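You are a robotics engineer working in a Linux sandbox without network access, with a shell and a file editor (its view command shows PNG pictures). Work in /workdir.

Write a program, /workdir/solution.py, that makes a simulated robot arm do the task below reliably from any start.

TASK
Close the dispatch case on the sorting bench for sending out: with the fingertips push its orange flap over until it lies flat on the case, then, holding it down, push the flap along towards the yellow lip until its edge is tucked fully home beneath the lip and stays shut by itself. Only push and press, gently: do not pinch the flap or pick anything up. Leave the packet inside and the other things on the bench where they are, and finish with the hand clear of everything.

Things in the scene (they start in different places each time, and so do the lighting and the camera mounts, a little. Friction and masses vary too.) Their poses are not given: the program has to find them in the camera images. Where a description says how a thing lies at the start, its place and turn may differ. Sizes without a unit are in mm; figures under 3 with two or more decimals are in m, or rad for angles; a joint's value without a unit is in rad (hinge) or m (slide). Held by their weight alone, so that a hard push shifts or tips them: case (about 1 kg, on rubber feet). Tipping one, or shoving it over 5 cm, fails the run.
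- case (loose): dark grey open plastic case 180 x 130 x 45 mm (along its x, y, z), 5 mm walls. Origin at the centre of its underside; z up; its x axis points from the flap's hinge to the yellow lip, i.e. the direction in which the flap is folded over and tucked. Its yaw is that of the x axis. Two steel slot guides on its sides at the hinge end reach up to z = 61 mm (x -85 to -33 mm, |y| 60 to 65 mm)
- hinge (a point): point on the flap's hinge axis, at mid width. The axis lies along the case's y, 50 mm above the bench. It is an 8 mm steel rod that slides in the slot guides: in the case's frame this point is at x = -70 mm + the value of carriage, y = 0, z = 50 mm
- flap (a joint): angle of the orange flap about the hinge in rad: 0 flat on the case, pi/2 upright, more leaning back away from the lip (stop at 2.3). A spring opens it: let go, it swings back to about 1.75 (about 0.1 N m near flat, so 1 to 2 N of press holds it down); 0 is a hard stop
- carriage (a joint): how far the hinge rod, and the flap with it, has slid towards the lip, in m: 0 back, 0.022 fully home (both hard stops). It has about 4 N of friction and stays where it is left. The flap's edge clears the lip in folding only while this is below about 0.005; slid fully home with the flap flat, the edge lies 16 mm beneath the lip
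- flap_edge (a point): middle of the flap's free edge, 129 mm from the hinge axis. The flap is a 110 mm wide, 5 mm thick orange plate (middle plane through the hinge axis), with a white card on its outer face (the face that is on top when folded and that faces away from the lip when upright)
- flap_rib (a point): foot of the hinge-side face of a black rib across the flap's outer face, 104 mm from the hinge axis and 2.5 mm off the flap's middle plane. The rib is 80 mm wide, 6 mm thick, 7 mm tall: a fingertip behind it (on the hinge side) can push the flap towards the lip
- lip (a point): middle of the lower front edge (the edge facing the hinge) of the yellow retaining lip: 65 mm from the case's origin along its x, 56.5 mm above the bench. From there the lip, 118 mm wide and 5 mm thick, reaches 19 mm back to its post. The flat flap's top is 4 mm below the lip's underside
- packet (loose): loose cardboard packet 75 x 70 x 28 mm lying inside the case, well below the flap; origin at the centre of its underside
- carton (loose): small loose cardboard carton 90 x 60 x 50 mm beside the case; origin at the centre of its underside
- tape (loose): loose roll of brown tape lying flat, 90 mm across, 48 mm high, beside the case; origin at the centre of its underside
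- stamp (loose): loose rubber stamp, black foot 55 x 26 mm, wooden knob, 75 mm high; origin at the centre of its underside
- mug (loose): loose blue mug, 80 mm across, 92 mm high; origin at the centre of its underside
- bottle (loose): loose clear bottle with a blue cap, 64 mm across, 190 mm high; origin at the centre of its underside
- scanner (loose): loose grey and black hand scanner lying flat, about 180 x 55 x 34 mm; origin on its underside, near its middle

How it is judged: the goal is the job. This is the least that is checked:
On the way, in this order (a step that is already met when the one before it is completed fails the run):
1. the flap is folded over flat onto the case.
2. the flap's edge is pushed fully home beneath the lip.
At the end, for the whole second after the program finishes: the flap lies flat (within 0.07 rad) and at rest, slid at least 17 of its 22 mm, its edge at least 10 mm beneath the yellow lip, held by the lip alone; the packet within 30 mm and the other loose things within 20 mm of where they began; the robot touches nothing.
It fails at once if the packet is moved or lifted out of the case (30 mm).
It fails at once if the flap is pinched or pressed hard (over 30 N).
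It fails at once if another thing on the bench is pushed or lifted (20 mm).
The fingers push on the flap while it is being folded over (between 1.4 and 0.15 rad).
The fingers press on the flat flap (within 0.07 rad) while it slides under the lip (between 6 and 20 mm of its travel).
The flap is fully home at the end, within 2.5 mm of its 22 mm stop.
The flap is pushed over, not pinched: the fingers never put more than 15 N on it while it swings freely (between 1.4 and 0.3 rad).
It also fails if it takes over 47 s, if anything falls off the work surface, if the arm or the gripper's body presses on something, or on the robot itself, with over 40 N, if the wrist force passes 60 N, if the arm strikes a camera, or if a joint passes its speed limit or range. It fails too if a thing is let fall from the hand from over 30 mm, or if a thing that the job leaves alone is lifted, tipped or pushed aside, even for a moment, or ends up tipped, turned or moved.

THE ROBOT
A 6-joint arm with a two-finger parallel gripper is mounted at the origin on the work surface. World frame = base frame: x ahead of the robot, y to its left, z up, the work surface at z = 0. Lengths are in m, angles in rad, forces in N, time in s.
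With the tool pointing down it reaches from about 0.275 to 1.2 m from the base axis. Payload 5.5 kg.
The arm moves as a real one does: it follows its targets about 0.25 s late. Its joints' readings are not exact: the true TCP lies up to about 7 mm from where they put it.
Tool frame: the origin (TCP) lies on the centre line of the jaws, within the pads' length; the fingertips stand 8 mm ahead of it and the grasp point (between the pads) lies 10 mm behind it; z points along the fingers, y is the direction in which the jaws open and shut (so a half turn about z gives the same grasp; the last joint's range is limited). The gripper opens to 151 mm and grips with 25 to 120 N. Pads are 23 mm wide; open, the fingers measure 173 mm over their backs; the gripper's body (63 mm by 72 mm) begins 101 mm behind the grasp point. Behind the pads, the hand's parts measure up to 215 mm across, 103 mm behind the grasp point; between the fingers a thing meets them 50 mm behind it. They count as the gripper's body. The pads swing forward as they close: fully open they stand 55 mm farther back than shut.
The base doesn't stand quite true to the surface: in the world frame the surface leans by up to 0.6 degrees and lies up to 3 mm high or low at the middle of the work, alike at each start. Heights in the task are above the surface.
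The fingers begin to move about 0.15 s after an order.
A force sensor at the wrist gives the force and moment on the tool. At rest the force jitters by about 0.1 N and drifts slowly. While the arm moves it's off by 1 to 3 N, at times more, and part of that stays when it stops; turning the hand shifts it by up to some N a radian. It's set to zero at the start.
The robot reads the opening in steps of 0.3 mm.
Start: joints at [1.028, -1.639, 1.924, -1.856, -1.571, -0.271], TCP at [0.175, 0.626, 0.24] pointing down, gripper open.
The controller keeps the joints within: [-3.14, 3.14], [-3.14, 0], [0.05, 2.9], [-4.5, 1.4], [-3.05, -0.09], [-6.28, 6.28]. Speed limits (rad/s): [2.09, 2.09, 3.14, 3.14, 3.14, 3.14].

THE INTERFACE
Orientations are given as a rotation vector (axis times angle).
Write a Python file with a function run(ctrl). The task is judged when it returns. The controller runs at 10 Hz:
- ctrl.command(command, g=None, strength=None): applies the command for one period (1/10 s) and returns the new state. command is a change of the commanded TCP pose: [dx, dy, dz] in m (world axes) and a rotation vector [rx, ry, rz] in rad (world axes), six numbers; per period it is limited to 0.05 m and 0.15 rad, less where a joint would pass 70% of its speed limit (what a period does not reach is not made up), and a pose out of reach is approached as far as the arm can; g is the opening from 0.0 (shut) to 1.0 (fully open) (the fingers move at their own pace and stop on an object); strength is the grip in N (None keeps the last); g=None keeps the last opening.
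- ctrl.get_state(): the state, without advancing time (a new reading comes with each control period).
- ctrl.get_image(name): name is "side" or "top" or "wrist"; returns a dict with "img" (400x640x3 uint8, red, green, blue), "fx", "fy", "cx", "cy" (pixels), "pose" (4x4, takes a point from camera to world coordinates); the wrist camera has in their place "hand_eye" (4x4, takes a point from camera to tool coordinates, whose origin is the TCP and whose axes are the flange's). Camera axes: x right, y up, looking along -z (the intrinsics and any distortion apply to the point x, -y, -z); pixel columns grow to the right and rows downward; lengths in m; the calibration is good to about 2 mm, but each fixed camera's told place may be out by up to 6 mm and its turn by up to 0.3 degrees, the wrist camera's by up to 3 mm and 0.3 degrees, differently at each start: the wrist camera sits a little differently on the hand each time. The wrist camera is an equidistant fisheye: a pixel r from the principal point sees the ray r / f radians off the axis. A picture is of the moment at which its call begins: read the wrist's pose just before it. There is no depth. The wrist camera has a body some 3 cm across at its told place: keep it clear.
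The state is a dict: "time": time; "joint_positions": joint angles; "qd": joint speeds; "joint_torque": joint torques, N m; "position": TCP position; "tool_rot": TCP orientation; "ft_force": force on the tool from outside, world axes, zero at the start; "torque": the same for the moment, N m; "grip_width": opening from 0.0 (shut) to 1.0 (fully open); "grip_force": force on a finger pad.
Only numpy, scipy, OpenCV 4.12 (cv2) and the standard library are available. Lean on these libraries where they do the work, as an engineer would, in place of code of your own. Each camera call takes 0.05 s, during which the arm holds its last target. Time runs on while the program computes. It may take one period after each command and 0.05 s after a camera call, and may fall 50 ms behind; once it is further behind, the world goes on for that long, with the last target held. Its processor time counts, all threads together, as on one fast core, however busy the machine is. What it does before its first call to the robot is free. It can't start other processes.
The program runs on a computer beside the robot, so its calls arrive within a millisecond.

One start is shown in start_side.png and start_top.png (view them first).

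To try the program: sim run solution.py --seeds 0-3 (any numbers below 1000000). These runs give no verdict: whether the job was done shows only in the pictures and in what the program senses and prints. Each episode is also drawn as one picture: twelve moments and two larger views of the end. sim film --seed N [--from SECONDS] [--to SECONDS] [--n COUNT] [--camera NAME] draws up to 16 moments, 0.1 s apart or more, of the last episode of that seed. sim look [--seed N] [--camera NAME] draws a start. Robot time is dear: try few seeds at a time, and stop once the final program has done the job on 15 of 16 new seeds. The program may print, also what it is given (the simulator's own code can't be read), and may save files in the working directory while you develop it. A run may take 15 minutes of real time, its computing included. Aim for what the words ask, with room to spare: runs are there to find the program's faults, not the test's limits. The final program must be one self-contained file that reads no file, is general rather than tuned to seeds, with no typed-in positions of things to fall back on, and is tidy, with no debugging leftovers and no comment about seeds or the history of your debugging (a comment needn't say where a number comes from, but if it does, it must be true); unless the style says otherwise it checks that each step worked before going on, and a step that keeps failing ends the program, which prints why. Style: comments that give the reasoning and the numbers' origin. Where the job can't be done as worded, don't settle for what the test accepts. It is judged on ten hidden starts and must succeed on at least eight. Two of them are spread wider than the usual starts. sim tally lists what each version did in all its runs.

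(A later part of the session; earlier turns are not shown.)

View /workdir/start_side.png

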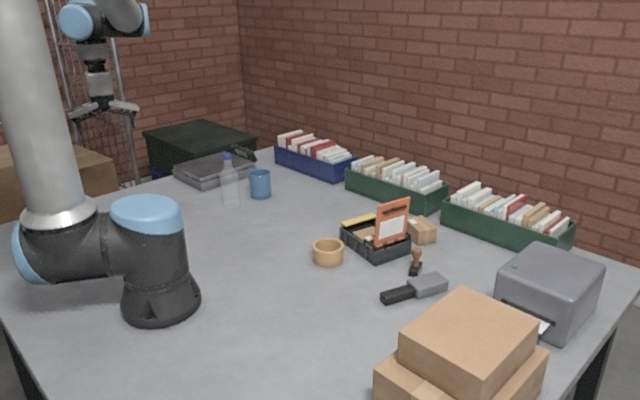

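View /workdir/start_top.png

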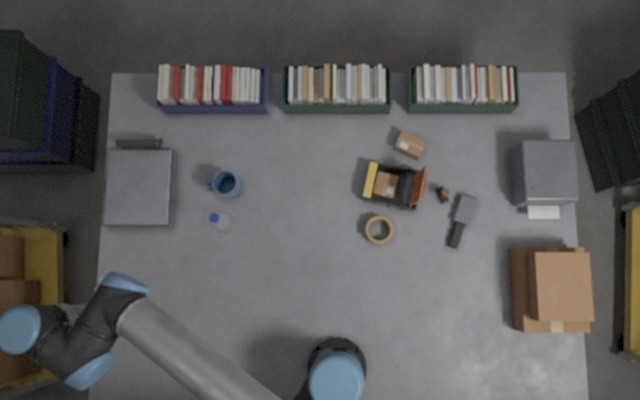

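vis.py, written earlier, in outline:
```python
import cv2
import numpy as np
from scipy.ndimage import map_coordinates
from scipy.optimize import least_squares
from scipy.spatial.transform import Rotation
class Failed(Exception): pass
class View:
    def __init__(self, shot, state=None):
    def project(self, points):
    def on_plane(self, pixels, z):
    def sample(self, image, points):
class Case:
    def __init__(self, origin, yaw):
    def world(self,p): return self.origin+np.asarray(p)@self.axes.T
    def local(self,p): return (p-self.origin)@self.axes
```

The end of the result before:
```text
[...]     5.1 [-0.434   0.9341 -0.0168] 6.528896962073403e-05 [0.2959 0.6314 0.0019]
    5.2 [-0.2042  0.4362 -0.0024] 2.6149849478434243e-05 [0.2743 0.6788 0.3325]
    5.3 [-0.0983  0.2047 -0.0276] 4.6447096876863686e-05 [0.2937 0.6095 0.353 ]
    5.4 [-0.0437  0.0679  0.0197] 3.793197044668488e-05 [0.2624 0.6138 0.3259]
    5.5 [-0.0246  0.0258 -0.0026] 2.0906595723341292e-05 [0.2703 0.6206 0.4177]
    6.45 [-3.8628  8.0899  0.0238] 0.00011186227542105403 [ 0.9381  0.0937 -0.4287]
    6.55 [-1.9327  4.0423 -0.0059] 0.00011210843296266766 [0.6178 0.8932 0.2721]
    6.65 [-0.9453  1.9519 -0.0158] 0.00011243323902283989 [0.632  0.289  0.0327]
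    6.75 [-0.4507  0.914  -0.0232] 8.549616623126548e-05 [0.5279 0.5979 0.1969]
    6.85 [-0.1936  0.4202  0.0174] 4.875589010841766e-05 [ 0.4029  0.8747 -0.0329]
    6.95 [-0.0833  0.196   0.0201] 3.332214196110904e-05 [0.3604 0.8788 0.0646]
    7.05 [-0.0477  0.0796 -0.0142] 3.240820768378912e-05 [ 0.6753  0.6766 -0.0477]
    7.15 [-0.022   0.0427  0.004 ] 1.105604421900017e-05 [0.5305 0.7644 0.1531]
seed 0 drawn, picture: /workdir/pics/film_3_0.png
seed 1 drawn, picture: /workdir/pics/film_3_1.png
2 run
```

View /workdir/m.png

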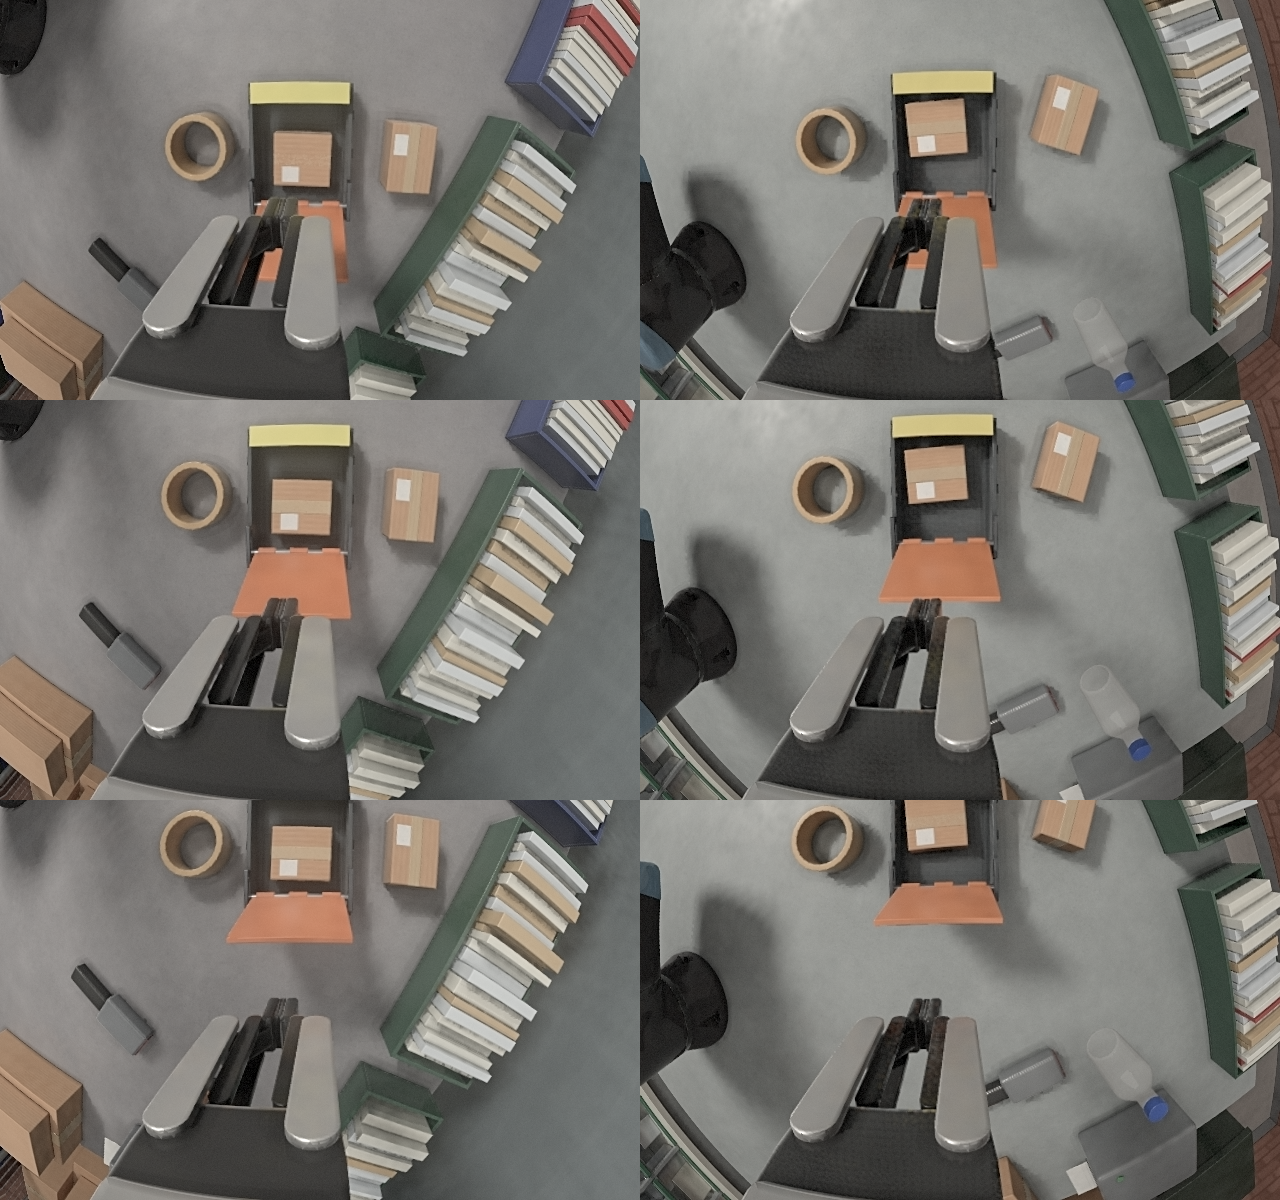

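```bash
cd /workdir; cat > t2.py <<'E'
from vis import *
import pickle,glob,itertools,time
from scipy.spatial import ConvexHull
np.set_printoptions(precision=4,suppress=True)
def box(*r): return np.array(list(itertools.product(*r)))
def outline(view,sign,seed):
    rgb=view.rgb.astype(np.float32); g=np.median(rgb[::4,::4].reshape(-1,3),0); rgb*=g.mean()/g
    s=sign*cv2.GaussianBlur(rgb@np.float32([-1,2,-1]),(0,0),.8)
    lev=np.percentile(view.sample(s,seed),80)
    n,l=cv2.connectedComponents((s>lev/2).astype(np.uint8))
    uv=view.project(seed).round().astype(int); k=np.bincount(l[uv[:,1],uv[:,0]])[1:].argmax()+1
    c=max(cv2.findContours((l==k).astype(np.uint8),cv2.RETR_EXTERNAL,cv2.CHAIN_APPROX_NONE)[0],key=len)[:,0]
    gy,gx=np.gradient(s); gr=np.c_[gx[c[:,1],c[:,0]],gy[c[:,1],c[:,0]]]
    c=c-np.clip(gr*((s[c[:,1],c[:,0]]-lev/2)/(gr**2).sum(1))[:,None],-1,1)
    return c,s
def dist(view,c,corners):
    p=view.on_plane(c,0)[:,:2]
    q=(view.origin+(corners-view.origin)*(view.origin[2]/(view.origin[2]-corners[:,2:])))[:,:2]
    e=ConvexHull(q).equations
    return (p@e[:,:2].T+e[:,2]).max(1)
T=[]
for f in glob.glob('d/p1_*'):
    d=pickle.load(open(f,'rb')); case=find_case(View(d[0])); vs=[View(*a) for a in d[1:]]
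    seed=case.world(box(np.linspace(.06,.095,8),np.linspace(-.04,.04,9),[LIP_TOP]))
    cs=[outline(v,1,seed) for v in vs[:2]]
    for use in ([0],[1],[0,1]):
        def res(p): return np.concatenate([dist(vs[i],cs[i][0],Case(p[:3],p[3]).world(box((.065,p[4]),(-.059,.059),(.0565,.0615))))-(p[5] if len(use)>1 else 0) for i in use])
        t=time.time();r=least_squares(res,[*case.origin,case.yaw,.09,0],loss='soft_l1',f_scale=.0005); print(use,r.x,np.std(r.fun),time.time()-t,case.origin)
    T.append(np.hstack([cv2.resize(vs[1].rgb[:250,200:400,::-1],None,fx=3,fy=3),cv2.resize(cv2.cvtColor(np.clip(128+1.5*cs[1][1][:250,200:400],0,255).astype(np.uint8),cv2.COLOR_GRAY2BGR),None,fx=3,fy=3)]))
cv2.imwrite('m.png',np.vstack(T))
E
python3 t2.py
```

View /workdir/m.png

```text
[0] [0.6237 0.0001 0.0122 2.0181 0.0909 0.    ] 0.0003041023637893839 0.021800994873046875 [0.6189 0.0129 0.    ]
[1] [0.6236 0.0002 0.01   2.0191 0.09   0.    ] 0.00031136008356286805 0.018538951873779297 [0.6189 0.0129 0.    ]
[0, 1] [0.6233 0.0005 0.0082 2.0184 0.0897 0.0005] 0.00043688103217119124 0.019658327102661133 [0.6189 0.0129 0.    ]
[0] [ 0.5431 -0.033   0.0115  1.087   0.0903  0.    ] 0.00038620769140638913 0.014556407928466797 [ 0.5398 -0.0304  0.    ]
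[1] [ 0.5429 -0.0325  0.0104  1.0828  0.0893  0.    ] 0.0003333811336682275 0.013782024383544922 [ 0.5398 -0.0304  0.    ]
[0, 1] [ 0.5431 -0.0324  0.0091  1.0849  0.0893  0.0003] 0.0004634705690080623 0.016757965087890625 [ 0.5398 -0.0304  0.    ]
```

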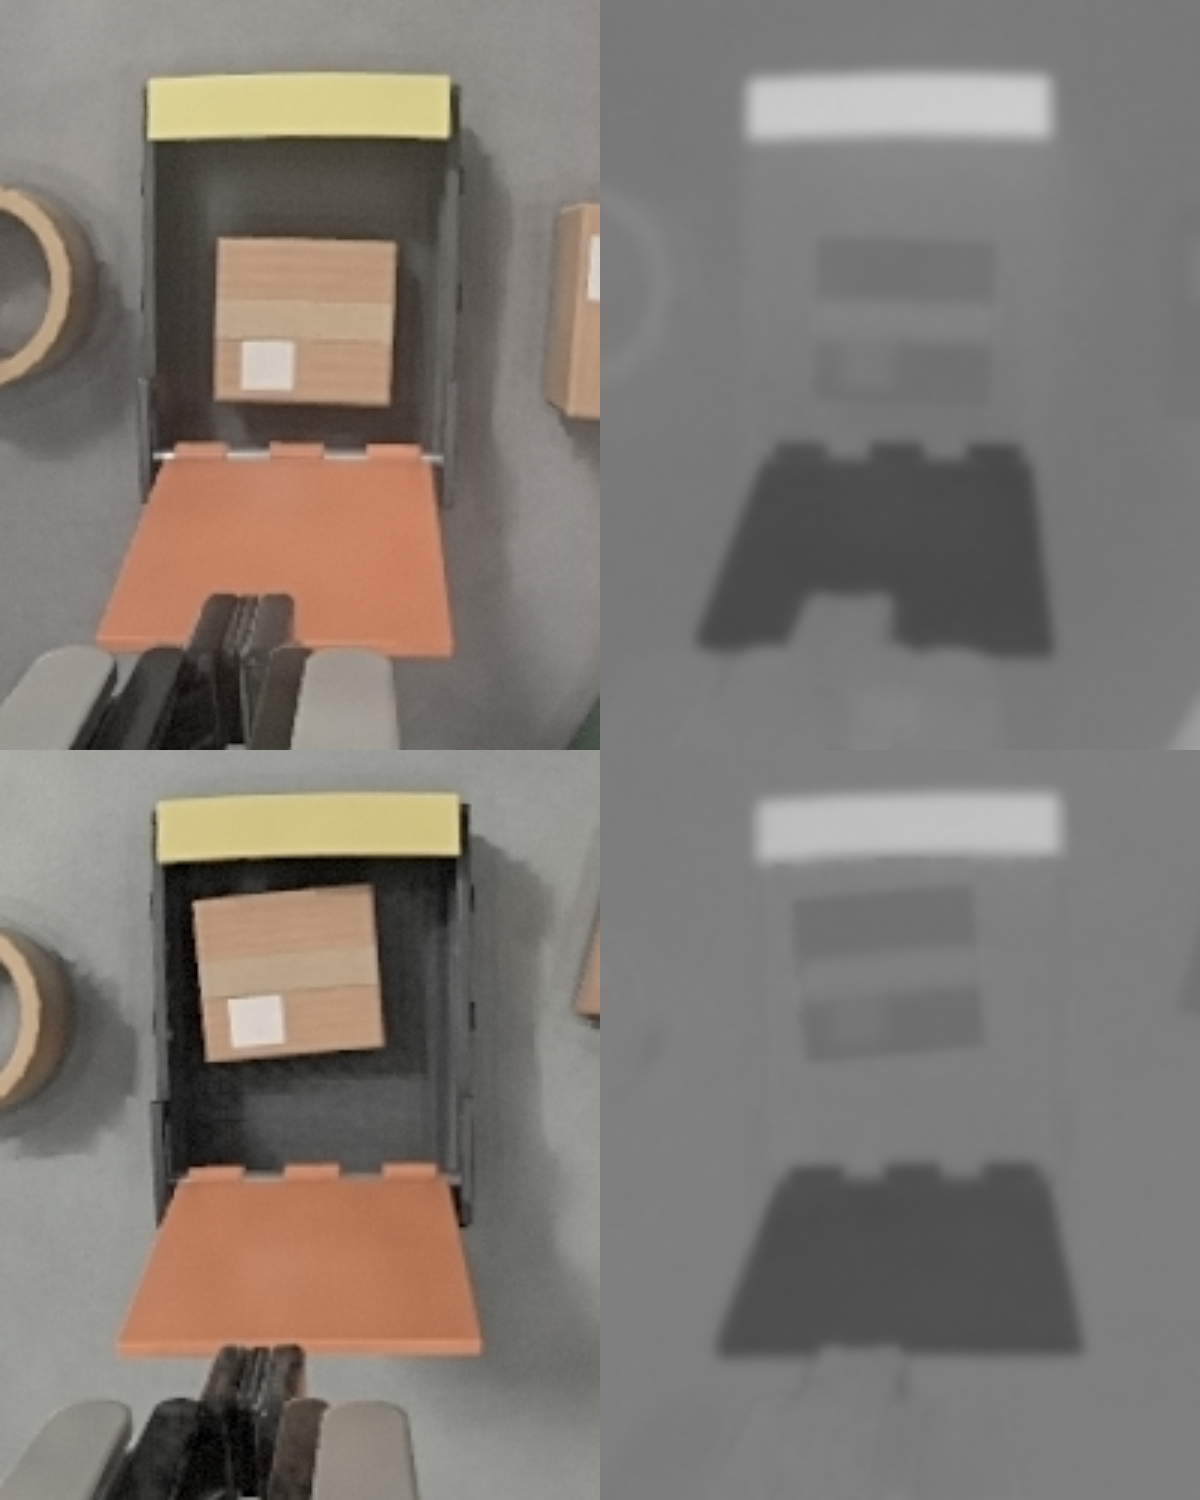

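```bash
cd /workdir; cat > solution.py <<'E'
import itertools

import cv2
import numpy as np
from scipy.ndimage import map_coordinates
from scipy.optimize import least_squares
from scipy.spatial import ConvexHull
from scipy.spatial.transform import Rotation

# Geometry from the task description, in metres in the case's frame.
HINGE_X, HINGE_Z = -0.070, 0.050
TRAVEL = 0.022
FLAP_LENGTH, FLAP_WIDTH, FLAP_THICKNESS = 0.129, 0.110, 0.005
FLAP_TOP = HINGE_Z + FLAP_THICKNESS / 2
FLAP_STOP = 2.3
RIB_RADIUS, RIB_THICKNESS, RIB_HEIGHT = 0.104, 0.006, 0.007
LIP_X, LIP_WIDTH, LIP_BOTTOM, LIP_TOP = 0.065, 0.118, 0.0565, 0.0615
LIP_DEPTH = 0.024  # 19 mm of overhang plus its post, as measured in wrist pictures

NOSE = np.array([0.0115, 0.0, -0.008])
PERIOD = 0.1
PUSH_RADIUS = RIB_RADIUS - 0.012
YELLOW, ORANGE = 1, -1


class Failed(Exception):
    """A step did not work; the message says why."""


def grid(xs, ys, zs):
    """All combinations of the coordinates; with two values each, a box's corners."""
    return np.array(list(itertools.product(xs, ys, zs)))


class Case:
    """The case's frame: an origin and a yaw."""

    def __init__(self, origin, yaw):
        self.origin = np.asarray(origin, float)
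        self.yaw = yaw
        self.axes = Rotation.from_euler("z", yaw).as_matrix()

    def world(self, points):
        return self.origin + np.asarray(points) @ self.axes.T

    def local(self, points):
        return (points - self.origin) @ self.axes


def on_flap(points, angle, carriage=0.0):
    """Flap coordinates (out from the hinge, across, off the middle plane) to the case's."""
    turn = Rotation.from_euler("y", -angle)
    return turn.apply(points) + [HINGE_X + carriage, 0.0, HINGE_Z]


LIP_BOX = grid((LIP_X, LIP_X + LIP_DEPTH), (-LIP_WIDTH / 2, LIP_WIDTH / 2), (LIP_BOTTOM, LIP_TOP))
FLAP_BOX = grid((0.0, FLAP_LENGTH), (-FLAP_WIDTH / 2, FLAP_WIDTH / 2),
                (-FLAP_THICKNESS / 2, FLAP_THICKNESS / 2))


# ---------------------------------------------------------------- seeing

class View:
    """One white-balanced picture with its camera model."""

    def __init__(self, ctrl, name):
        state = ctrl.get_state()
        shot = ctrl.get_image(name)
        # The grey bench fills most of every picture, so the median colour is the light's tint.
        rgb = shot["img"].astype(np.float32)
        tint = np.median(rgb[::8, ::8].reshape(-1, 3), axis=0)
        self.rgb = cv2.GaussianBlur(rgb * (tint.mean() / tint), (0, 0), 0.8)
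        self.focal = np.array([shot["fx"], shot["fy"]])
        self.centre = np.array([shot["cx"], shot["cy"]])
        self.fisheye = name == "wrist"
        if self.fisheye:
            tool = np.eye(4)
            tool[:3, :3] = Rotation.from_rotvec(state["tool_rot"]).as_matrix()
            tool[:3, 3] = state["position"]
            pose = tool @ shot["hand_eye"]
        else:
            pose = np.asarray(shot["pose"])
        self.axes = pose[:3, :3] * [1, -1, -1]  # x right, y down, z ahead, as the intrinsics want
        self.origin = pose[:3, 3]

    def project(self, points):
        """World points to pixels."""
        p = (points - self.origin) @ self.axes
        if self.fisheye:
            r = np.maximum(np.hypot(p[:, 0], p[:, 1]), 1e-9)
            scale = np.arctan2(r, p[:, 2]) / r
        else:
            scale = 1 / p[:, 2]
        return self.centre + self.focal * p[:, :2] * scale[:, None]

    def rays(self, pixels):
        """Pixels to world directions."""
        xy = (pixels - self.centre) / self.focal
        if self.fisheye:
            r = np.linalg.norm(xy, axis=1)
            return np.c_[xy * np.sinc(r / np.pi)[:, None], np.cos(r)] @ self.axes.T
        return np.c_[xy, np.ones(len(xy))] @ self.axes.T

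    def at_height(self, rays, z):
        """World x and y at which rays from the camera pass the height z."""
        return self.origin[:2] + rays[:, :2] * (z - self.origin[2]) / rays[:, 2:]

    def sample(self, image, points, order=1):
        """Values of a one-channel image at world points; 0 outside the picture."""
        return map_coordinates(image, self.project(points).T[::-1], order=order)

    def outline(self, colour, seeds):
        """Rays to the outline of the yellow or orange patch that covers most of the seed points."""
        # 2G - R - B is strongly positive on the lip, strongly negative on the flap,
        # and near zero on grey, white, black and cardboard.
        score = colour * (self.rgb @ np.float32([-1, 2, -1]))
        level = np.percentile(self.sample(score, seeds), 95) / 2
        if level < 6:
            raise Failed("the %s is not seen where it should be" % ("lip" if colour == YELLOW else "flap"))
        _, labels = cv2.connectedComponents((score > level).astype(np.uint8))
        patch = 1 + np.bincount(self.sample(labels, seeds, order=0), minlength=2)[1:].argmax()
        contours, _ = cv2.findContours((labels == patch).astype(np.uint8),
                                       cv2.RETR_EXTERNAL, cv2.CHAIN_APPROX_NONE)
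        u, v = max(contours, key=len)[:, 0].T
        # One Newton step puts each contour pixel on the half-contrast line.
        down, right = np.gradient(score)
        slope = np.c_[right[v, u], down[v, u]]
        shift = slope * ((level - score[v, u]) / ((slope ** 2).sum(axis=1) + 1e-6))[:, None]
        return self.rays(np.c_[u, v] + np.clip(shift, -1, 1))

    def misfit(self, outline, corners):
        """How far each outline ray passes outside a box's silhouette, in m at the lip's height."""
        sides = ConvexHull(self.at_height(corners - self.origin, LIP_TOP)).equations
        return (self.at_height(outline, LIP_TOP) @ sides[:, :2].T + sides[:, 2]).max(axis=1)


def find_case(view):
    """Rough pose from above: a lip-sized yellow bar with the case's dark walls on one side."""
    hsv = cv2.cvtColor(view.rgb / 255, cv2.COLOR_RGB2HSV)
    yellow = cv2.inRange(hsv, (39, 0.27, 0.3), (80, 1, 2))
    _, labels, stats, _ = cv2.connectedComponentsWithStats(yellow)
    walls = grid(np.linspace(-0.05, 0.05, 11), (-0.06, 0.06), [0.04])
    found = []
    for patch in 1 + np.flatnonzero(stats[1:, cv2.CC_STAT_AREA] > 80):
        v, u = np.nonzero(labels == patch)
        points = view.at_height(view.rays(np.c_[u, v]), LIP_TOP)
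        variance, axes = np.linalg.eigh(np.cov(points.T))
        depth, width = np.sqrt(12 * np.abs(variance))  # a bar of length L has variance L^2 / 12
        if abs(width - LIP_WIDTH) > 0.03 or not 0.5 < depth / LIP_DEPTH < 2:
            continue
        for ahead in (axes[:, 0], -axes[:, 0]):
            centre = points.mean(axis=0) - ahead * (LIP_X + LIP_DEPTH / 2)
            case = Case([*centre, 0.0], np.arctan2(ahead[1], ahead[0]))
            wall_brightness = np.median(view.sample(hsv[..., 2], case.world(walls)))
            found.append((wall_brightness / np.median(hsv[v, u, 2]), case))
    if not found:
        raise Failed("the top camera sees no yellow lip")
    return min(found, key=lambda candidate: candidate[0])[1]


def fit_case(views, guess):
    seeds = guess.world(grid(np.linspace(0.05, 0.105, 12), np.linspace(-0.04, 0.04, 9), [LIP_TOP]))
    outlines = [view.outline(YELLOW, seeds) for view in views]

    def misfit(p):
        corners = Case(p[:3], p[3]).world(LIP_BOX)
        return np.concatenate([v.misfit(o, corners) for v, o in zip(views, outlines)]) - p[4]

    fit = least_squares(misfit, [*guess.origin, guess.yaw, 0.0], loss="soft_l1", f_scale=0.0005)
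    print("fit", fit.x, np.std(fit.fun))
    return Case(fit.x[:3], fit.x[3])


def fit_flap_angle(view, case):
    angles = np.linspace(1.3, FLAP_STOP, 41)
    edge = grid([FLAP_LENGTH - 0.004], (-0.04, -0.02, 0.02, 0.04), [0.0])
    outline = view.outline(ORANGE, case.world(np.vstack([on_flap(edge, a) for a in angles])))
    misfits = [np.abs(view.misfit(outline, case.world(on_flap(FLAP_BOX, a)))).mean() for a in angles]
    print("angle", angles[np.argmin(misfits)], min(misfits))
    return angles[np.argmin(misfits)]


# ---------------------------------------------------------------- moving

class Hand:
    def __init__(self, ctrl, case):
        self.ctrl = ctrl
        self.case = case
        self.state = ctrl.get_state()
        self.target = np.array(self.state["position"])
        self.force_zero = np.zeros(3)

    @property
    def nose(self):
        return self.case.local(self.state["position"]) + NOSE

    @property
    def aim(self):
        return self.case.local(self.target) + NOSE

    @property
    def force(self):
        return (self.state["ft_force"] - self.force_zero) @ self.case.axes

    def step(self, shift=(0, 0, 0), turn=(0, 0, 0)):
        shift = self.case.axes @ shift
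        self.target += shift
        self.state = self.ctrl.command(np.r_[shift, turn], g=0.0, strength=25)

    def wait(self, seconds):
        forces = []
        for _ in range(round(seconds / PERIOD)):
            self.step()
            forces.append(self.force)
        return np.mean(forces, axis=0)

    def tare(self):
        self.force_zero = self.force_zero + self.case.axes @ self.wait(0.4)

    def move(self, goal, speed, turn=(0, 0, 0)):
        shift = goal - self.aim
        seconds = max(np.linalg.norm(shift) / speed, np.linalg.norm(turn) / 0.6, 0.4)
        phase = np.linspace(0, np.pi, int(np.ceil(seconds / PERIOD)) + 1)
        for share in np.diff(-np.cos(phase) / 2):
            self.step(shift * share, np.multiply(turn, share))

    def turn_to_case(self):
        goal = Rotation.from_matrix(self.case.axes * [1, -1, -1])
        return (goal * Rotation.from_rotvec(self.state["tool_rot"]).inv()).as_rotvec()

    def look(self):
        self.wait(0.6)
        return View(self.ctrl, "wrist")


def run(ctrl):
    hand = Hand(ctrl, find_case(View(ctrl, "top")))
    hand.move([0, 0, 0.23], 0.25, hand.turn_to_case())
    views = [hand.look()]
    hand.move([-0.07, 0, 0.23], 0.1)
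    views.append(hand.look())
    hand.case = fit_case(views, hand.case)
    hand.move([-0.12, 0, 0.22], 0.1, hand.turn_to_case())
    angle = fit_flap_angle(hand.look(), hand.case)
    rear = on_flap([[FLAP_LENGTH, 0, .0025], [.110, 0, .0095], [.104, 0, .0095]], angle)[:, 0].min()
    touch = [PUSH_RADIUS, 0, FLAP_THICKNESS / 2]
    z = on_flap(touch, angle)[2]
    hand.move([rear - .012, 0, .21], .1)
    hand.move([rear - .012, 0, z], .07)
    hand.look(); hand.tare()
    hand.move(on_flap(touch, 1.6), .04)
    for a in np.linspace(1.6, 0.12, 40):
        hand.step(on_flap(touch, a) - hand.aim)
    v = hand.look()
    fit_case([v], hand.case)
    f0 = hand.wait(.4)
    for i in range(100):
        hand.step([0, 0, -.0003])
        if hand.force[2] - f0[2] > 2.5: break
    hand.look()
    print("flat", hand.nose, hand.force)
    for i in range(100):
        hand.step([.0005, 0, np.clip((hand.force[2] - 4) * 1e-5, -1e-4, 1e-4)])
        if hand.force[0] < -14 or hand.nose[0] > .063: break
    hand.look()
    print("home", hand.nose, hand.force)
    hand.move(hand.aim + [-.003, 0, .002], .01)
    hand.move(hand.aim + [-.03, 0, .03], .05)
    fit_case([hand.look()], hand.case)
    hand.move([-.0, 0, .09], .05)
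    fit_case([hand.look()], hand.case)
E
cat > wrap.txt <<'E'

_run=run
def run(ctrl):
    import pickle
    np.set_printoptions(precision=4,suppress=True)
    L=[];I=[]
    class C:
        def get_state(s): return ctrl.get_state()
        def command(s,*a,**k): return ctrl.command(*a,**k)
        def get_image(s,n):
            st=ctrl.get_state(); im=ctrl.get_image(n); I.append((n,st,im)); return im
    o=Hand.step; H=[]
    def step(h,*a,**k):
        H[:]=[h]; o(h,*a,**k); L.append(np.r_[h.state['time'],h.aim*1e3,h.nose*1e3,h.force])
    Hand.step=step
    try: _run(C())
    finally:
        Hand.step=o
        tag='%06d'%(int(I[0][2]['cx']*1e6)%1000000); print('log',tag)
        pickle.dump((np.array(L),I,H[0].case.origin,H[0].case.yaw),open('d/r_%s.pk'%tag,'wb'))
E
cat > show.py <<'E'
import pickle,sys,numpy as np,cv2,glob,os
f=f'd/r_{sys.argv[1]}.pk' if sys.argv[1]!='-' else max(glob.glob('d/r_*'),key=os.path.getmtime)
L,I,*_=pickle.load(open(f,'rb'))
for r in L[L[:,0]>float(sys.argv[2])][::int(sys.argv[3])]: print('%.1f aim %.1f %.2f  at %.2f %.2f  F %.1f %.1f %.1f'%tuple(r[[0,1,3,4,6,7,8,9]]))
ims=[i[2]['img'][...,::-1] for i in I if i[0]=='wrist']
while len(ims)%3: ims.append(ims[0]*0)
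cv2.imwrite('m.png',np.vstack([np.hstack(ims[i:i+3]) for i in range(0,len(ims),3)]))
E
cat solution.py wrap.txt > dev.py; sim run dev.py --seeds 1; python3 show.py - 7 1
```

View /workdir/m.png

```text
seed 1: ran (34.1 s)
  peaks (forces smoothed over 0.04 s; joint_speed as a share of its limit): {'wrist_N': 10.23, 'joint_speed': 0.37}
  printed:
    fit [0.623  0.0009 0.0069 2.0178 0.0009] 0.0003898457482668261
    angle 1.825 0.002268589729322174
    fit [0.6232 0.0008 0.0053 2.0176 0.0009] 0.00010375184111344482
    flat [ 0.021  -0.0003  0.0516] [3.3763 2.0098 8.8871]
    home [ 0.0647 -0.0005  0.0519] [-5.1605 -0.6244  3.7133]
    fit [0.62   0.0076 0.0058 2.0171 0.0009] 0.00016344544905708914
    fit [0.6198 0.0079 0.006  2.0169 0.0009] 0.00013658455125042384
    log 650182
seed 1 drawn, picture: /workdir/pics/film_4_1.png
1 run
7.1 aim -118.9 204.32  at -119.03 211.02  F 0.4 -0.3 0.4
7.2 aim -118.9 197.65  at -118.97 208.37  F 0.5 0.0 0.0
7.3 aim -118.9 189.08  at -118.98 204.25  F -0.3 0.2 0.0
7.4 aim -118.9 179.30  at -118.98 198.29  F -0.3 0.0 0.5
7.5 aim -118.9 169.11  at -119.00 190.71  F 0.1 -0.2 1.3
7.6 aim -118.9 159.34  at -119.01 181.91  F 0.4 -0.4 -0.2
7.7 aim -118.9 150.77  at -118.99 172.58  F -0.1 -0.0 0.5
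7.8 aim -118.9 144.10  at -118.98 163.41  F 0.3 0.3 1.2
7.9 aim -118.9 139.86  at -118.93 155.11  F 0.3 -0.2 0.0
8.0 aim -118.9 138.41  at -118.88 148.39  F 0.5 -0.4 0.3
8.1 aim -118.9 138.41  at -118.83 143.72  F 0.7 -0.1 0.2
8.2 aim -118.9 138.41  at -118.82 141.04  F 0.8 -0.9 -0.3
8.3 aim -118.9 138.41  at -118.81 139.66  F 0.7 -0.2 0.4
8.4 aim -118.9 138.41  at -118.83 139.00  F 0.2 -0.5 0.3
8.5 aim -118.9 138.41  at -118.84 138.70  F 0.3 -0.5 0.2
8.6 aim -118.9 138.41  at -118.84 138.55  F 0.6 -0.3 0.1
8.8 aim -118.9 138.41  at -118.84 138.47  F 0.3 -0.3 0.3
8.8 aim -118.9 138.41  at -118.85 138.45  F 0.4 -0.3 0.2
8.9 aim -118.9 138.41  at -118.85 138.43  F 0.4 -0.3 0.3
9.1 aim -118.9 138.41  at -118.85 138.45  F 0.4 -0.2 0.3
9.2 aim -118.0 138.49  at -118.82 138.45  F -0.1 -0.1 0.1
9.2 aim -115.4 138.69  at -118.49 138.45  F -0.1 -0.3 0.1
9.3 aim -111.3 139.01  at -117.34 138.54  F -0.3 0.2 -0.0
9.4 aim -106.1 139.43  at -115.07 138.74  F -0.1 0.0 -0.3
9.6 aim -100.1 139.90  at -111.57 139.01  F 0.0 -0.7 0.1
9.7 aim -93.9 140.40  at -106.99 139.39  F -0.9 -0.2 -0.1
9.8 aim -88.0 140.87  at -101.74 139.87  F -0.5 -0.1 1.0
9.8 aim -82.7 141.29  at -96.09 140.34  F -0.9 0.1 0.5
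9.9 aim -78.7 141.61  at -90.50 140.77  F -0.6 0.1 -0.5
10.1 aim -76.1 141.82  at -85.48 141.19  F -0.8 -1.2 0.8
10.2 aim -75.2 141.89  at -81.40 141.49  F -0.7 -0.4 1.0
10.2 aim -75.2 141.89  at -78.54 141.74  F -0.6 -0.4 0.2
10.3 aim -71.7 142.02  at -76.75 141.85  F -1.1 -0.3 0.2
10.4 aim -68.2 142.02  at -74.80 141.95  F -0.8 -0.4 0.9
10.6 aim -64.7 141.88  at -72.20 142.02  F -1.0 -0.1 -0.3
10.7 aim -61.2 141.62  at -69.20 142.01  F -0.9 -0.4 -0.3
10.8 aim -57.8 141.22  at -65.91 141.88  F -0.7 -0.4 -0.3
10.8 aim -54.3 140.69  at -62.56 141.66  F 0.1 -0.3 0.6
10.9 aim -50.9 140.03  at -59.13 141.32  F -0.4 -0.7 0.6
11.1 aim -47.5 139.24  at -55.71 140.85  F -0.4 0.1 0.6
11.2 aim -44.1 138.32  at -52.28 140.21  F -0.9 -0.4 -0.4
11.2 aim -40.8 137.27  at -48.87 139.48  F -0.8 -0.4 0.3
11.3 aim -37.5 136.10  at -45.51 138.62  F -0.2 -0.8 0.1
11.4 aim -34.2 134.80  at -42.14 137.60  F -1.2 -0.1 -0.1
11.6 aim -31.1 133.39  at -38.87 136.51  F -1.0 -0.1 0.7
11.7 aim -27.9 131.85  at -35.61 135.26  F -1.2 0.2 0.1
11.8 aim -24.8 130.19  at -32.41 133.91  F -0.9 -0.2 0.0
11.8 aim -21.8 128.42  at -29.28 132.42  F -0.8 0.5 0.9
11.9 aim -18.9 126.54  at -26.16 130.78  F -1.3 -0.4 0.6
12.1 aim -16.0 124.54  at -23.14 129.06  F -1.3 -0.5 0.2
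12.2 aim -13.2 122.44  at -20.17 127.26  F -0.6 -0.3 0.5
12.2 aim -10.5 120.24  at -17.30 125.32  F 0.0 -0.2 1.0
12.3 aim -7.9 117.93  at -14.47 123.27  F -0.8 -0.4 0.7
12.4 aim -5.4 115.53  at -11.74 121.08  F -0.3 -0.2 1.5
12.6 aim -2.9 113.03  at -9.10 118.85  F -0.3 -0.6 2.0
12.7 aim -0.6 110.44  at -6.54 116.50  F 0.1 -0.3 1.8
12.8 aim 1.7 107.76  at -4.04 114.00  F -0.3 0.6 1.8
12.8 aim 3.8 105.00  at -1.70 111.50  F -0.1 -0.5 1.1
12.9 aim 5.8 102.16  at 0.60 108.83  F -0.0 -0.7 1.7
13.1 aim 7.8 99.25  at 2.78 106.11  F 0.2 -0.0 1.6
13.2 aim 9.6 96.26  at 4.86 103.31  F 0.4 -0.2 1.7
13.2 aim 11.3 93.21  at 6.82 100.42  F 0.5 -1.2 1.5
13.3 aim 12.8 90.09  at 8.69 97.46  F -0.2 -0.7 1.2
13.4 aim 14.3 86.92  at 10.43 94.45  F -0.1 0.1 1.7
13.6 aim 15.6 83.70  at 12.07 91.34  F 0.6 -0.5 1.7
13.7 aim 16.9 80.42  at 13.58 88.20  F 0.1 -0.8 0.8
13.8 aim 18.0 77.11  at 14.96 85.02  F 0.2 -0.9 1.4
13.8 aim 18.9 73.75  at 16.23 81.75  F 0.8 -0.9 0.4
13.9 aim 19.8 70.36  at 17.38 78.45  F 1.2 -0.1 1.0
14.1 aim 20.5 66.94  at 18.41 75.12  F 0.2 -0.3 1.9
14.2 aim 21.0 63.50  at 19.29 71.74  F 0.5 -1.0 1.6
14.2 aim 21.0 63.50  at 20.06 68.44  F 0.5 -0.5 2.0
14.3 aim 21.0 63.50  at 20.56 66.10  F 0.6 -0.4 1.3
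14.4 aim 21.0 63.50  at 20.83 64.80  F 1.2 -0.2 0.8
14.6 aim 21.0 63.50  at 20.93 64.20  F 0.8 -0.4 0.9
14.7 aim 21.0 63.50  at 20.97 63.90  F 0.6 -0.5 1.1
14.8 aim 21.0 63.50  at 21.01 63.76  F 0.5 -0.6 1.0
14.9 aim 21.0 63.50  at 21.03 63.65  F 0.7 -0.6 1.0
15.0 aim 21.0 63.50  at 21.03 63.65  F 0.6 -0.6 1.0
15.1 aim 21.0 63.50  at 21.03 63.63  F 0.5 -0.5 1.1
15.2 aim 21.0 63.50  at 21.02 63.65  F 0.6 -0.6 1.0
15.3 aim 21.0 63.20  at 21.04 63.60  F 0.8 -0.4 1.0
15.4 aim 21.0 62.90  at 21.01 63.53  F 0.7 -0.7 1.1
15.5 aim 21.0 62.60  at 21.04 63.34  F 0.7 -0.6 1.0
15.6 aim 21.0 62.30  at 21.07 63.07  F 0.9 -0.4 1.0
15.7 aim 21.0 62.00  at 21.07 62.81  F 0.8 -0.2 0.9
15.8 aim 21.0 61.70  at 21.09 62.49  F 1.1 -0.4 0.8
15.9 aim 21.0 61.40  at 21.07 62.21  F 1.1 -0.2 0.8
16.0 aim 21.0 61.10  at 21.09 61.91  F 0.9 -0.1 1.1
16.1 aim 21.0 60.80  at 21.08 61.61  F 0.9 0.1 1.2
16.2 aim 21.0 60.50  at 21.08 61.31  F 1.2 0.2 1.2
16.3 aim 21.0 60.20  at 21.10 60.99  F 1.4 -0.1 1.3
16.4 aim 21.0 59.90  at 21.09 60.71  F 0.9 0.0 1.2
16.5 aim 21.0 59.60  at 21.10 60.39  F 1.0 0.1 1.2
16.6 aim 21.0 59.30  at 21.09 60.09  F 1.2 -0.0 1.2
16.7 aim 21.0 59.00  at 21.11 59.80  F 1.3 0.2 1.3
16.8 aim 21.0 58.70  at 21.10 59.49  F 1.2 0.1 1.3
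16.9 aim 21.0 58.40  at 21.11 59.20  F 1.1 -0.1 1.3
17.0 aim 21.0 58.10  at 21.09 58.91  F 1.2 0.1 1.5
17.1 aim 21.0 57.80  at 21.09 58.60  F 1.4 0.1 1.3
17.2 aim 21.0 57.50  at 21.12 58.28  F 1.4 -0.0 1.3
17.3 aim 21.0 57.20  at 21.10 58.00  F 1.3 0.0 1.3
17.4 aim 21.0 56.90  at 21.11 57.70  F 1.0 -0.0 1.2
17.5 aim 21.0 56.60  at 21.09 57.40  F 1.2 -0.2 1.2
17.6 aim 21.0 56.30  at 21.11 57.07  F 1.3 -0.1 1.4
17.7 aim 21.0 56.00  at 21.12 56.78  F 1.5 -0.4 1.1
17.8 aim 21.0 55.70  at 21.12 56.48  F 1.6 -0.1 1.3
17.9 aim 21.0 55.40  at 21.13 56.16  F 1.6 -0.5 1.4
18.0 aim 21.0 55.10  at 21.13 55.87  F 1.6 -0.2 1.5
18.1 aim 21.0 54.80  at 21.10 55.60  F 1.4 -0.4 1.4
18.2 aim 21.0 54.50  at 21.11 55.29  F 1.3 -0.3 1.6
18.3 aim 21.0 54.20  at 21.13 54.98  F 1.3 -0.3 1.5
18.4 aim 21.0 53.90  at 21.12 54.67  F 1.1 -0.3 1.5
18.5 aim 21.0 53.60  at 21.14 54.39  F 1.3 0.1 1.6
18.6 aim 21.0 53.30  at 21.12 54.08  F 1.4 0.1 1.4
18.7 aim 21.0 53.00  at 21.12 53.78  F 1.2 -0.2 1.5
18.8 aim 21.0 52.70  at 21.13 53.48  F 1.1 -0.2 1.3
18.9 aim 21.0 52.40  at 21.16 53.16  F 1.0 -0.1 1.6
19.0 aim 21.0 52.10  at 21.15 52.87  F 1.0 -0.2 1.3
19.1 aim 21.0 51.80  at 21.13 52.59  F 1.1 -0.2 1.3
19.2 aim 21.0 51.50  at 21.14 52.27  F 1.0 0.0 1.7
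19.3 aim 21.0 51.20  at 21.12 52.05  F 1.8 0.4 3.9
19.4 aim 21.0 51.20  at 21.11 51.85  F 2.5 0.8 6.2
19.5 aim 21.0 51.20  at 21.11 51.72  F 3.3 1.4 7.9
19.6 aim 21.0 51.20  at 21.08 51.68  F 3.3 1.7 8.7
19.7 aim 21.0 51.20  at 21.09 51.63  F 3.3 1.9 8.9
19.8 aim 21.0 51.20  at 21.03 51.65  F 3.2 1.9 9.0
19.9 aim 21.0 51.20  at 21.04 51.64  F 3.4 2.0 8.9
20.1 aim 21.5 51.24  at 21.05 51.63  F 3.1 2.1 9.0
20.1 aim 22.0 51.29  at 21.11 51.67  F 1.6 2.1 8.2
20.2 aim 22.5 51.34  at 21.22 51.75  F -1.2 1.9 6.9
20.4 aim 23.0 51.37  at 21.33 51.88  F -4.4 1.8 5.2
20.4 aim 23.5 51.38  at 21.66 51.90  F -4.6 1.3 4.2
20.6 aim 24.0 51.38  at 22.13 51.93  F -4.5 1.2 4.4
20.6 aim 24.5 51.38  at 22.63 51.94  F -4.6 0.7 4.1
20.8 aim 25.0 51.38  at 23.13 51.96  F -4.5 0.6 4.0
20.9 aim 25.5 51.38  at 23.65 51.97  F -4.4 0.5 3.9
20.9 aim 26.0 51.38  at 24.17 51.97  F -4.4 0.4 3.6
21.1 aim 26.5 51.38  at 24.67 51.97  F -4.2 0.1 3.8
21.1 aim 27.0 51.38  at 25.15 51.99  F -4.3 0.0 3.4
21.2 aim 27.5 51.37  at 25.66 51.99  F -4.4 -0.1 3.4
21.4 aim 28.0 51.36  at 26.16 51.97  F -4.0 -0.0 3.7
21.4 aim 28.5 51.36  at 26.67 51.97  F -4.2 -0.1 3.9
21.6 aim 29.0 51.36  at 27.16 51.95  F -3.7 -0.2 4.0
21.6 aim 29.5 51.36  at 27.66 51.96  F -3.9 -0.3 3.9
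21.8 aim 30.0 51.36  at 28.15 51.96  F -4.1 -0.1 3.9
21.9 aim 30.5 51.36  at 28.67 51.93  F -4.0 -0.3 4.0
21.9 aim 31.0 51.36  at 29.17 51.95  F -3.9 -0.2 3.7
22.1 aim 31.5 51.36  at 29.65 51.96  F -4.2 -0.2 3.7
22.1 aim 32.0 51.35  at 30.17 51.94  F -3.8 -0.2 3.6
22.2 aim 32.5 51.35  at 30.66 51.97  F -4.0 -0.4 3.8
22.4 aim 33.0 51.35  at 31.15 51.93  F -4.0 0.0 4.0
22.4 aim 33.5 51.35  at 31.67 51.94  F -4.0 -0.2 3.8
22.6 aim 34.0 51.35  at 32.15 51.93  F -3.9 -0.1 3.9
22.6 aim 34.5 51.34  at 32.64 51.96  F -3.8 0.2 4.1
22.8 aim 35.0 51.34  at 33.17 51.91  F -3.9 -0.3 3.8
22.9 aim 35.5 51.34  at 33.69 51.92  F -3.8 -0.4 3.9
22.9 aim 36.0 51.34  at 34.19 51.92  F -3.6 -0.6 4.3
23.1 aim 36.5 51.35  at 34.66 51.94  F -3.3 -0.3 3.8
23.1 aim 37.0 51.34  at 35.17 51.93  F -3.5 -0.1 4.0
23.2 aim 37.5 51.34  at 35.68 51.92  F -3.6 -0.3 4.0
23.4 aim 38.0 51.34  at 36.17 51.92  F -3.6 0.0 4.1
23.4 aim 38.5 51.34  at 36.67 51.92  F -3.4 -0.4 4.0
23.6 aim 39.0 51.34  at 37.19 51.92  F -3.5 -0.4 3.9
23.6 aim 39.5 51.34  at 37.68 51.92  F -3.4 -0.1 3.8
23.8 aim 40.0 51.34  at 38.16 51.92  F -4.2 -0.3 3.5
23.9 aim 40.5 51.34  at 38.64 51.92  F -4.5 -0.4 3.6
23.9 aim 41.0 51.33  at 39.12 51.94  F -4.0 -0.7 3.5
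24.1 aim 41.5 51.33  at 39.63 51.92  F -4.1 -0.3 3.4
24.1 aim 42.0 51.32  at 40.14 51.93  F -4.2 -0.1 3.6
24.2 aim 42.5 51.32  at 40.62 51.92  F -4.3 -0.2 3.9
24.4 aim 43.0 51.32  at 41.12 51.93  F -4.5 0.1 3.8
24.4 aim 43.5 51.31  at 41.61 51.92  F -4.1 -0.1 3.8
24.6 aim 44.0 51.31  at 42.11 51.93  F -4.2 -0.2 3.4
24.6 aim 44.5 51.31  at 42.62 51.93  F -3.9 -0.4 3.4
24.8 aim 45.0 51.30  at 43.09 51.92  F -4.0 -0.5 3.3
24.9 aim 45.5 51.29  at 43.63 51.92  F -4.4 -0.3 3.9
24.9 aim 46.0 51.29  at 44.12 51.91  F -4.2 -0.3 3.7
25.1 aim 46.5 51.29  at 44.58 51.92  F -4.3 -0.2 3.8
25.1 aim 47.0 51.29  at 45.09 51.92  F -4.3 -0.5 4.0
25.2 aim 47.5 51.29  at 45.61 51.93  F -4.2 -0.3 4.1
25.4 aim 48.0 51.29  at 46.14 51.90  F -4.2 -0.2 4.0
25.4 aim 48.5 51.29  at 46.61 51.90  F -4.3 -0.2 4.0
25.6 aim 49.0 51.29  at 47.10 51.91  F -4.4 -0.2 3.5
25.6 aim 49.5 51.28  at 47.61 51.92  F -4.2 -0.2 3.8
25.8 aim 50.0 51.28  at 48.09 51.91  F -4.2 -0.5 3.8
25.9 aim 50.5 51.28  at 48.60 51.91  F -4.2 -0.7 4.0
25.9 aim 51.0 51.28  at 49.10 51.92  F -4.0 -0.6 4.2
26.1 aim 51.5 51.28  at 49.61 51.91  F -4.6 -0.6 4.1
26.1 aim 52.0 51.28  at 50.11 51.91  F -4.4 -0.1 3.7
26.2 aim 52.5 51.28  at 50.59 51.93  F -4.5 -0.4 3.6
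26.4 aim 53.0 51.28  at 51.09 51.90  F -4.6 -0.3 3.7
26.4 aim 53.5 51.27  at 51.61 51.92  F -4.3 0.0 3.7
26.6 aim 54.0 51.27  at 52.10 51.89  F -4.6 0.1 3.7
26.6 aim 54.5 51.27  at 52.60 51.90  F -4.5 -0.0 4.2
26.8 aim 55.0 51.27  at 53.10 51.90  F -4.5 0.2 4.0
26.9 aim 55.5 51.27  at 53.60 51.91  F -4.4 0.2 4.3
26.9 aim 56.0 51.27  at 54.11 51.91  F -4.3 -0.1 4.2
27.1 aim 56.5 51.27  at 54.60 51.91  F -4.2 -0.0 4.2
27.1 aim 57.0 51.28  at 55.10 51.91  F -4.8 0.1 4.0
27.2 aim 57.5 51.28  at 55.61 51.90  F -4.5 0.0 4.1
27.4 aim 58.0 51.28  at 56.10 51.92  F -4.5 0.1 4.1
27.4 aim 58.5 51.28  at 56.61 51.91  F -4.3 -0.1 3.5
27.6 aim 59.0 51.27  at 57.09 51.91  F -4.6 0.1 3.9
27.6 aim 59.5 51.27  at 57.52 51.94  F -5.4 -0.0 3.3
27.8 aim 60.0 51.27  at 58.02 51.93  F -5.0 -0.0 3.8
27.9 aim 60.5 51.26  at 58.51 51.92  F -5.0 -0.1 3.8
27.9 aim 61.0 51.26  at 59.01 51.96  F -5.2 -0.1 3.6
28.1 aim 61.5 51.26  at 59.52 51.94  F -5.2 -0.5 3.8
28.1 aim 62.0 51.26  at 60.00 51.93  F -5.0 -0.6 3.9
28.2 aim 62.5 51.25  at 60.50 51.95  F -5.4 -0.4 3.7
28.4 aim 63.0 51.25  at 61.00 51.91  F -5.6 -0.6 3.7
28.4 aim 63.5 51.25  at 61.51 51.93  F -5.6 -0.3 3.9
28.6 aim 64.0 51.25  at 62.01 51.92  F -5.7 -0.2 3.9
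28.6 aim 64.5 51.25  at 62.50 51.92  F -5.6 -0.0 4.0
28.8 aim 65.0 51.25  at 63.00 51.93  F -5.5 -0.2 3.9
28.9 aim 65.5 51.24  at 63.48 51.95  F -5.5 -0.3 3.7
28.9 aim 65.5 51.24  at 63.98 51.93  F -5.1 -0.4 3.7
29.1 aim 65.5 51.24  at 64.30 51.97  F -5.3 -0.7 3.6
29.1 aim 65.5 51.24  at 64.49 51.93  F -5.1 -0.7 3.6
29.2 aim 65.5 51.24  at 64.60 51.94  F -5.1 -0.6 3.7
29.4 aim 65.5 51.24  at 64.65 51.92  F -5.2 -0.5 3.6
29.4 aim 65.5 51.24  at 64.67 51.93  F -5.2 -0.6 3.7
29.6 aim 65.1 51.54  at 64.65 51.95  F -5.1 -0.7 3.7
29.7 aim 64.0 52.24  at 64.56 51.99  F -4.1 -0.8 3.0
29.8 aim 63.0 52.95  at 64.42 52.17  F -1.0 -1.0 2.1
29.9 aim 62.5 53.24  at 64.14 52.36  F 0.6 -1.1 0.4
30.0 aim 61.6 54.15  at 63.48 52.74  F 0.6 -0.8 0.1
30.1 aim 59.0 56.75  at 62.73 53.32  F 1.0 -0.0 0.3
30.2 aim 55.0 60.74  at 61.33 54.62  F 1.1 -0.1 -0.2
30.3 aim 50.1 65.64  at 58.91 56.94  F 0.5 -0.6 -0.4
30.4 aim 44.9 70.85  at 55.47 60.35  F 0.6 -1.0 -0.8
30.5 aim 40.0 75.74  at 51.24 64.56  F -0.3 -0.9 -0.6
30.6 aim 36.0 79.73  at 46.64 69.13  F -0.4 -0.8 -0.2
30.7 aim 33.4 82.34  at 42.15 73.60  F 0.0 0.1 -0.4
30.8 aim 32.5 83.24  at 38.38 77.39  F -0.8 0.1 0.8
30.9 aim 32.5 83.24  at 35.67 80.11  F -0.6 -0.1 0.2
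31.0 aim 32.5 83.24  at 34.10 81.71  F -0.7 -0.1 -0.1
31.1 aim 32.5 83.24  at 33.28 82.52  F -0.3 -0.4 -0.6
31.2 aim 32.5 83.24  at 32.89 82.91  F 0.1 -0.3 -0.3
31.3 aim 32.5 83.24  at 32.71 83.08  F -0.2 -0.1 -0.3
31.4 aim 32.5 83.24  at 32.63 83.17  F -0.2 0.1 -0.3
31.6 aim 30.9 83.58  at 32.50 83.25  F -0.1 0.0 -0.3
31.6 aim 26.4 84.52  at 31.91 83.37  F 0.2 0.1 -0.4
31.8 aim 19.9 85.87  at 29.93 83.78  F 0.2 0.3 -0.4
31.9 aim 12.6 87.37  at 26.15 84.57  F 0.5 0.3 0.3
31.9 aim 6.1 88.73  at 20.87 85.69  F 0.9 -0.2 -0.6
32.0 aim 1.6 89.67  at 14.88 86.95  F -0.1 -0.0 -0.5
32.1 aim -0.0 90.00  at 9.30 88.11  F -0.5 0.0 -0.8
32.2 aim -0.0 90.00  at 5.09 88.97  F -0.5 0.5 -0.1
32.4 aim -0.0 90.00  at 2.53 89.52  F 0.2 0.2 0.1
32.5 aim -0.0 90.00  at 1.23 89.77  F 0.4 -0.1 -0.1
32.5 aim -0.0 90.00  at 0.62 89.89  F 0.2 0.1 -0.1
32.6 aim -0.0 90.00  at 0.27 89.97  F 0.0 0.1 -0.2
32.8 aim -0.0 90.00  at 0.13 89.99  F 0.1 0.3 0.1
```

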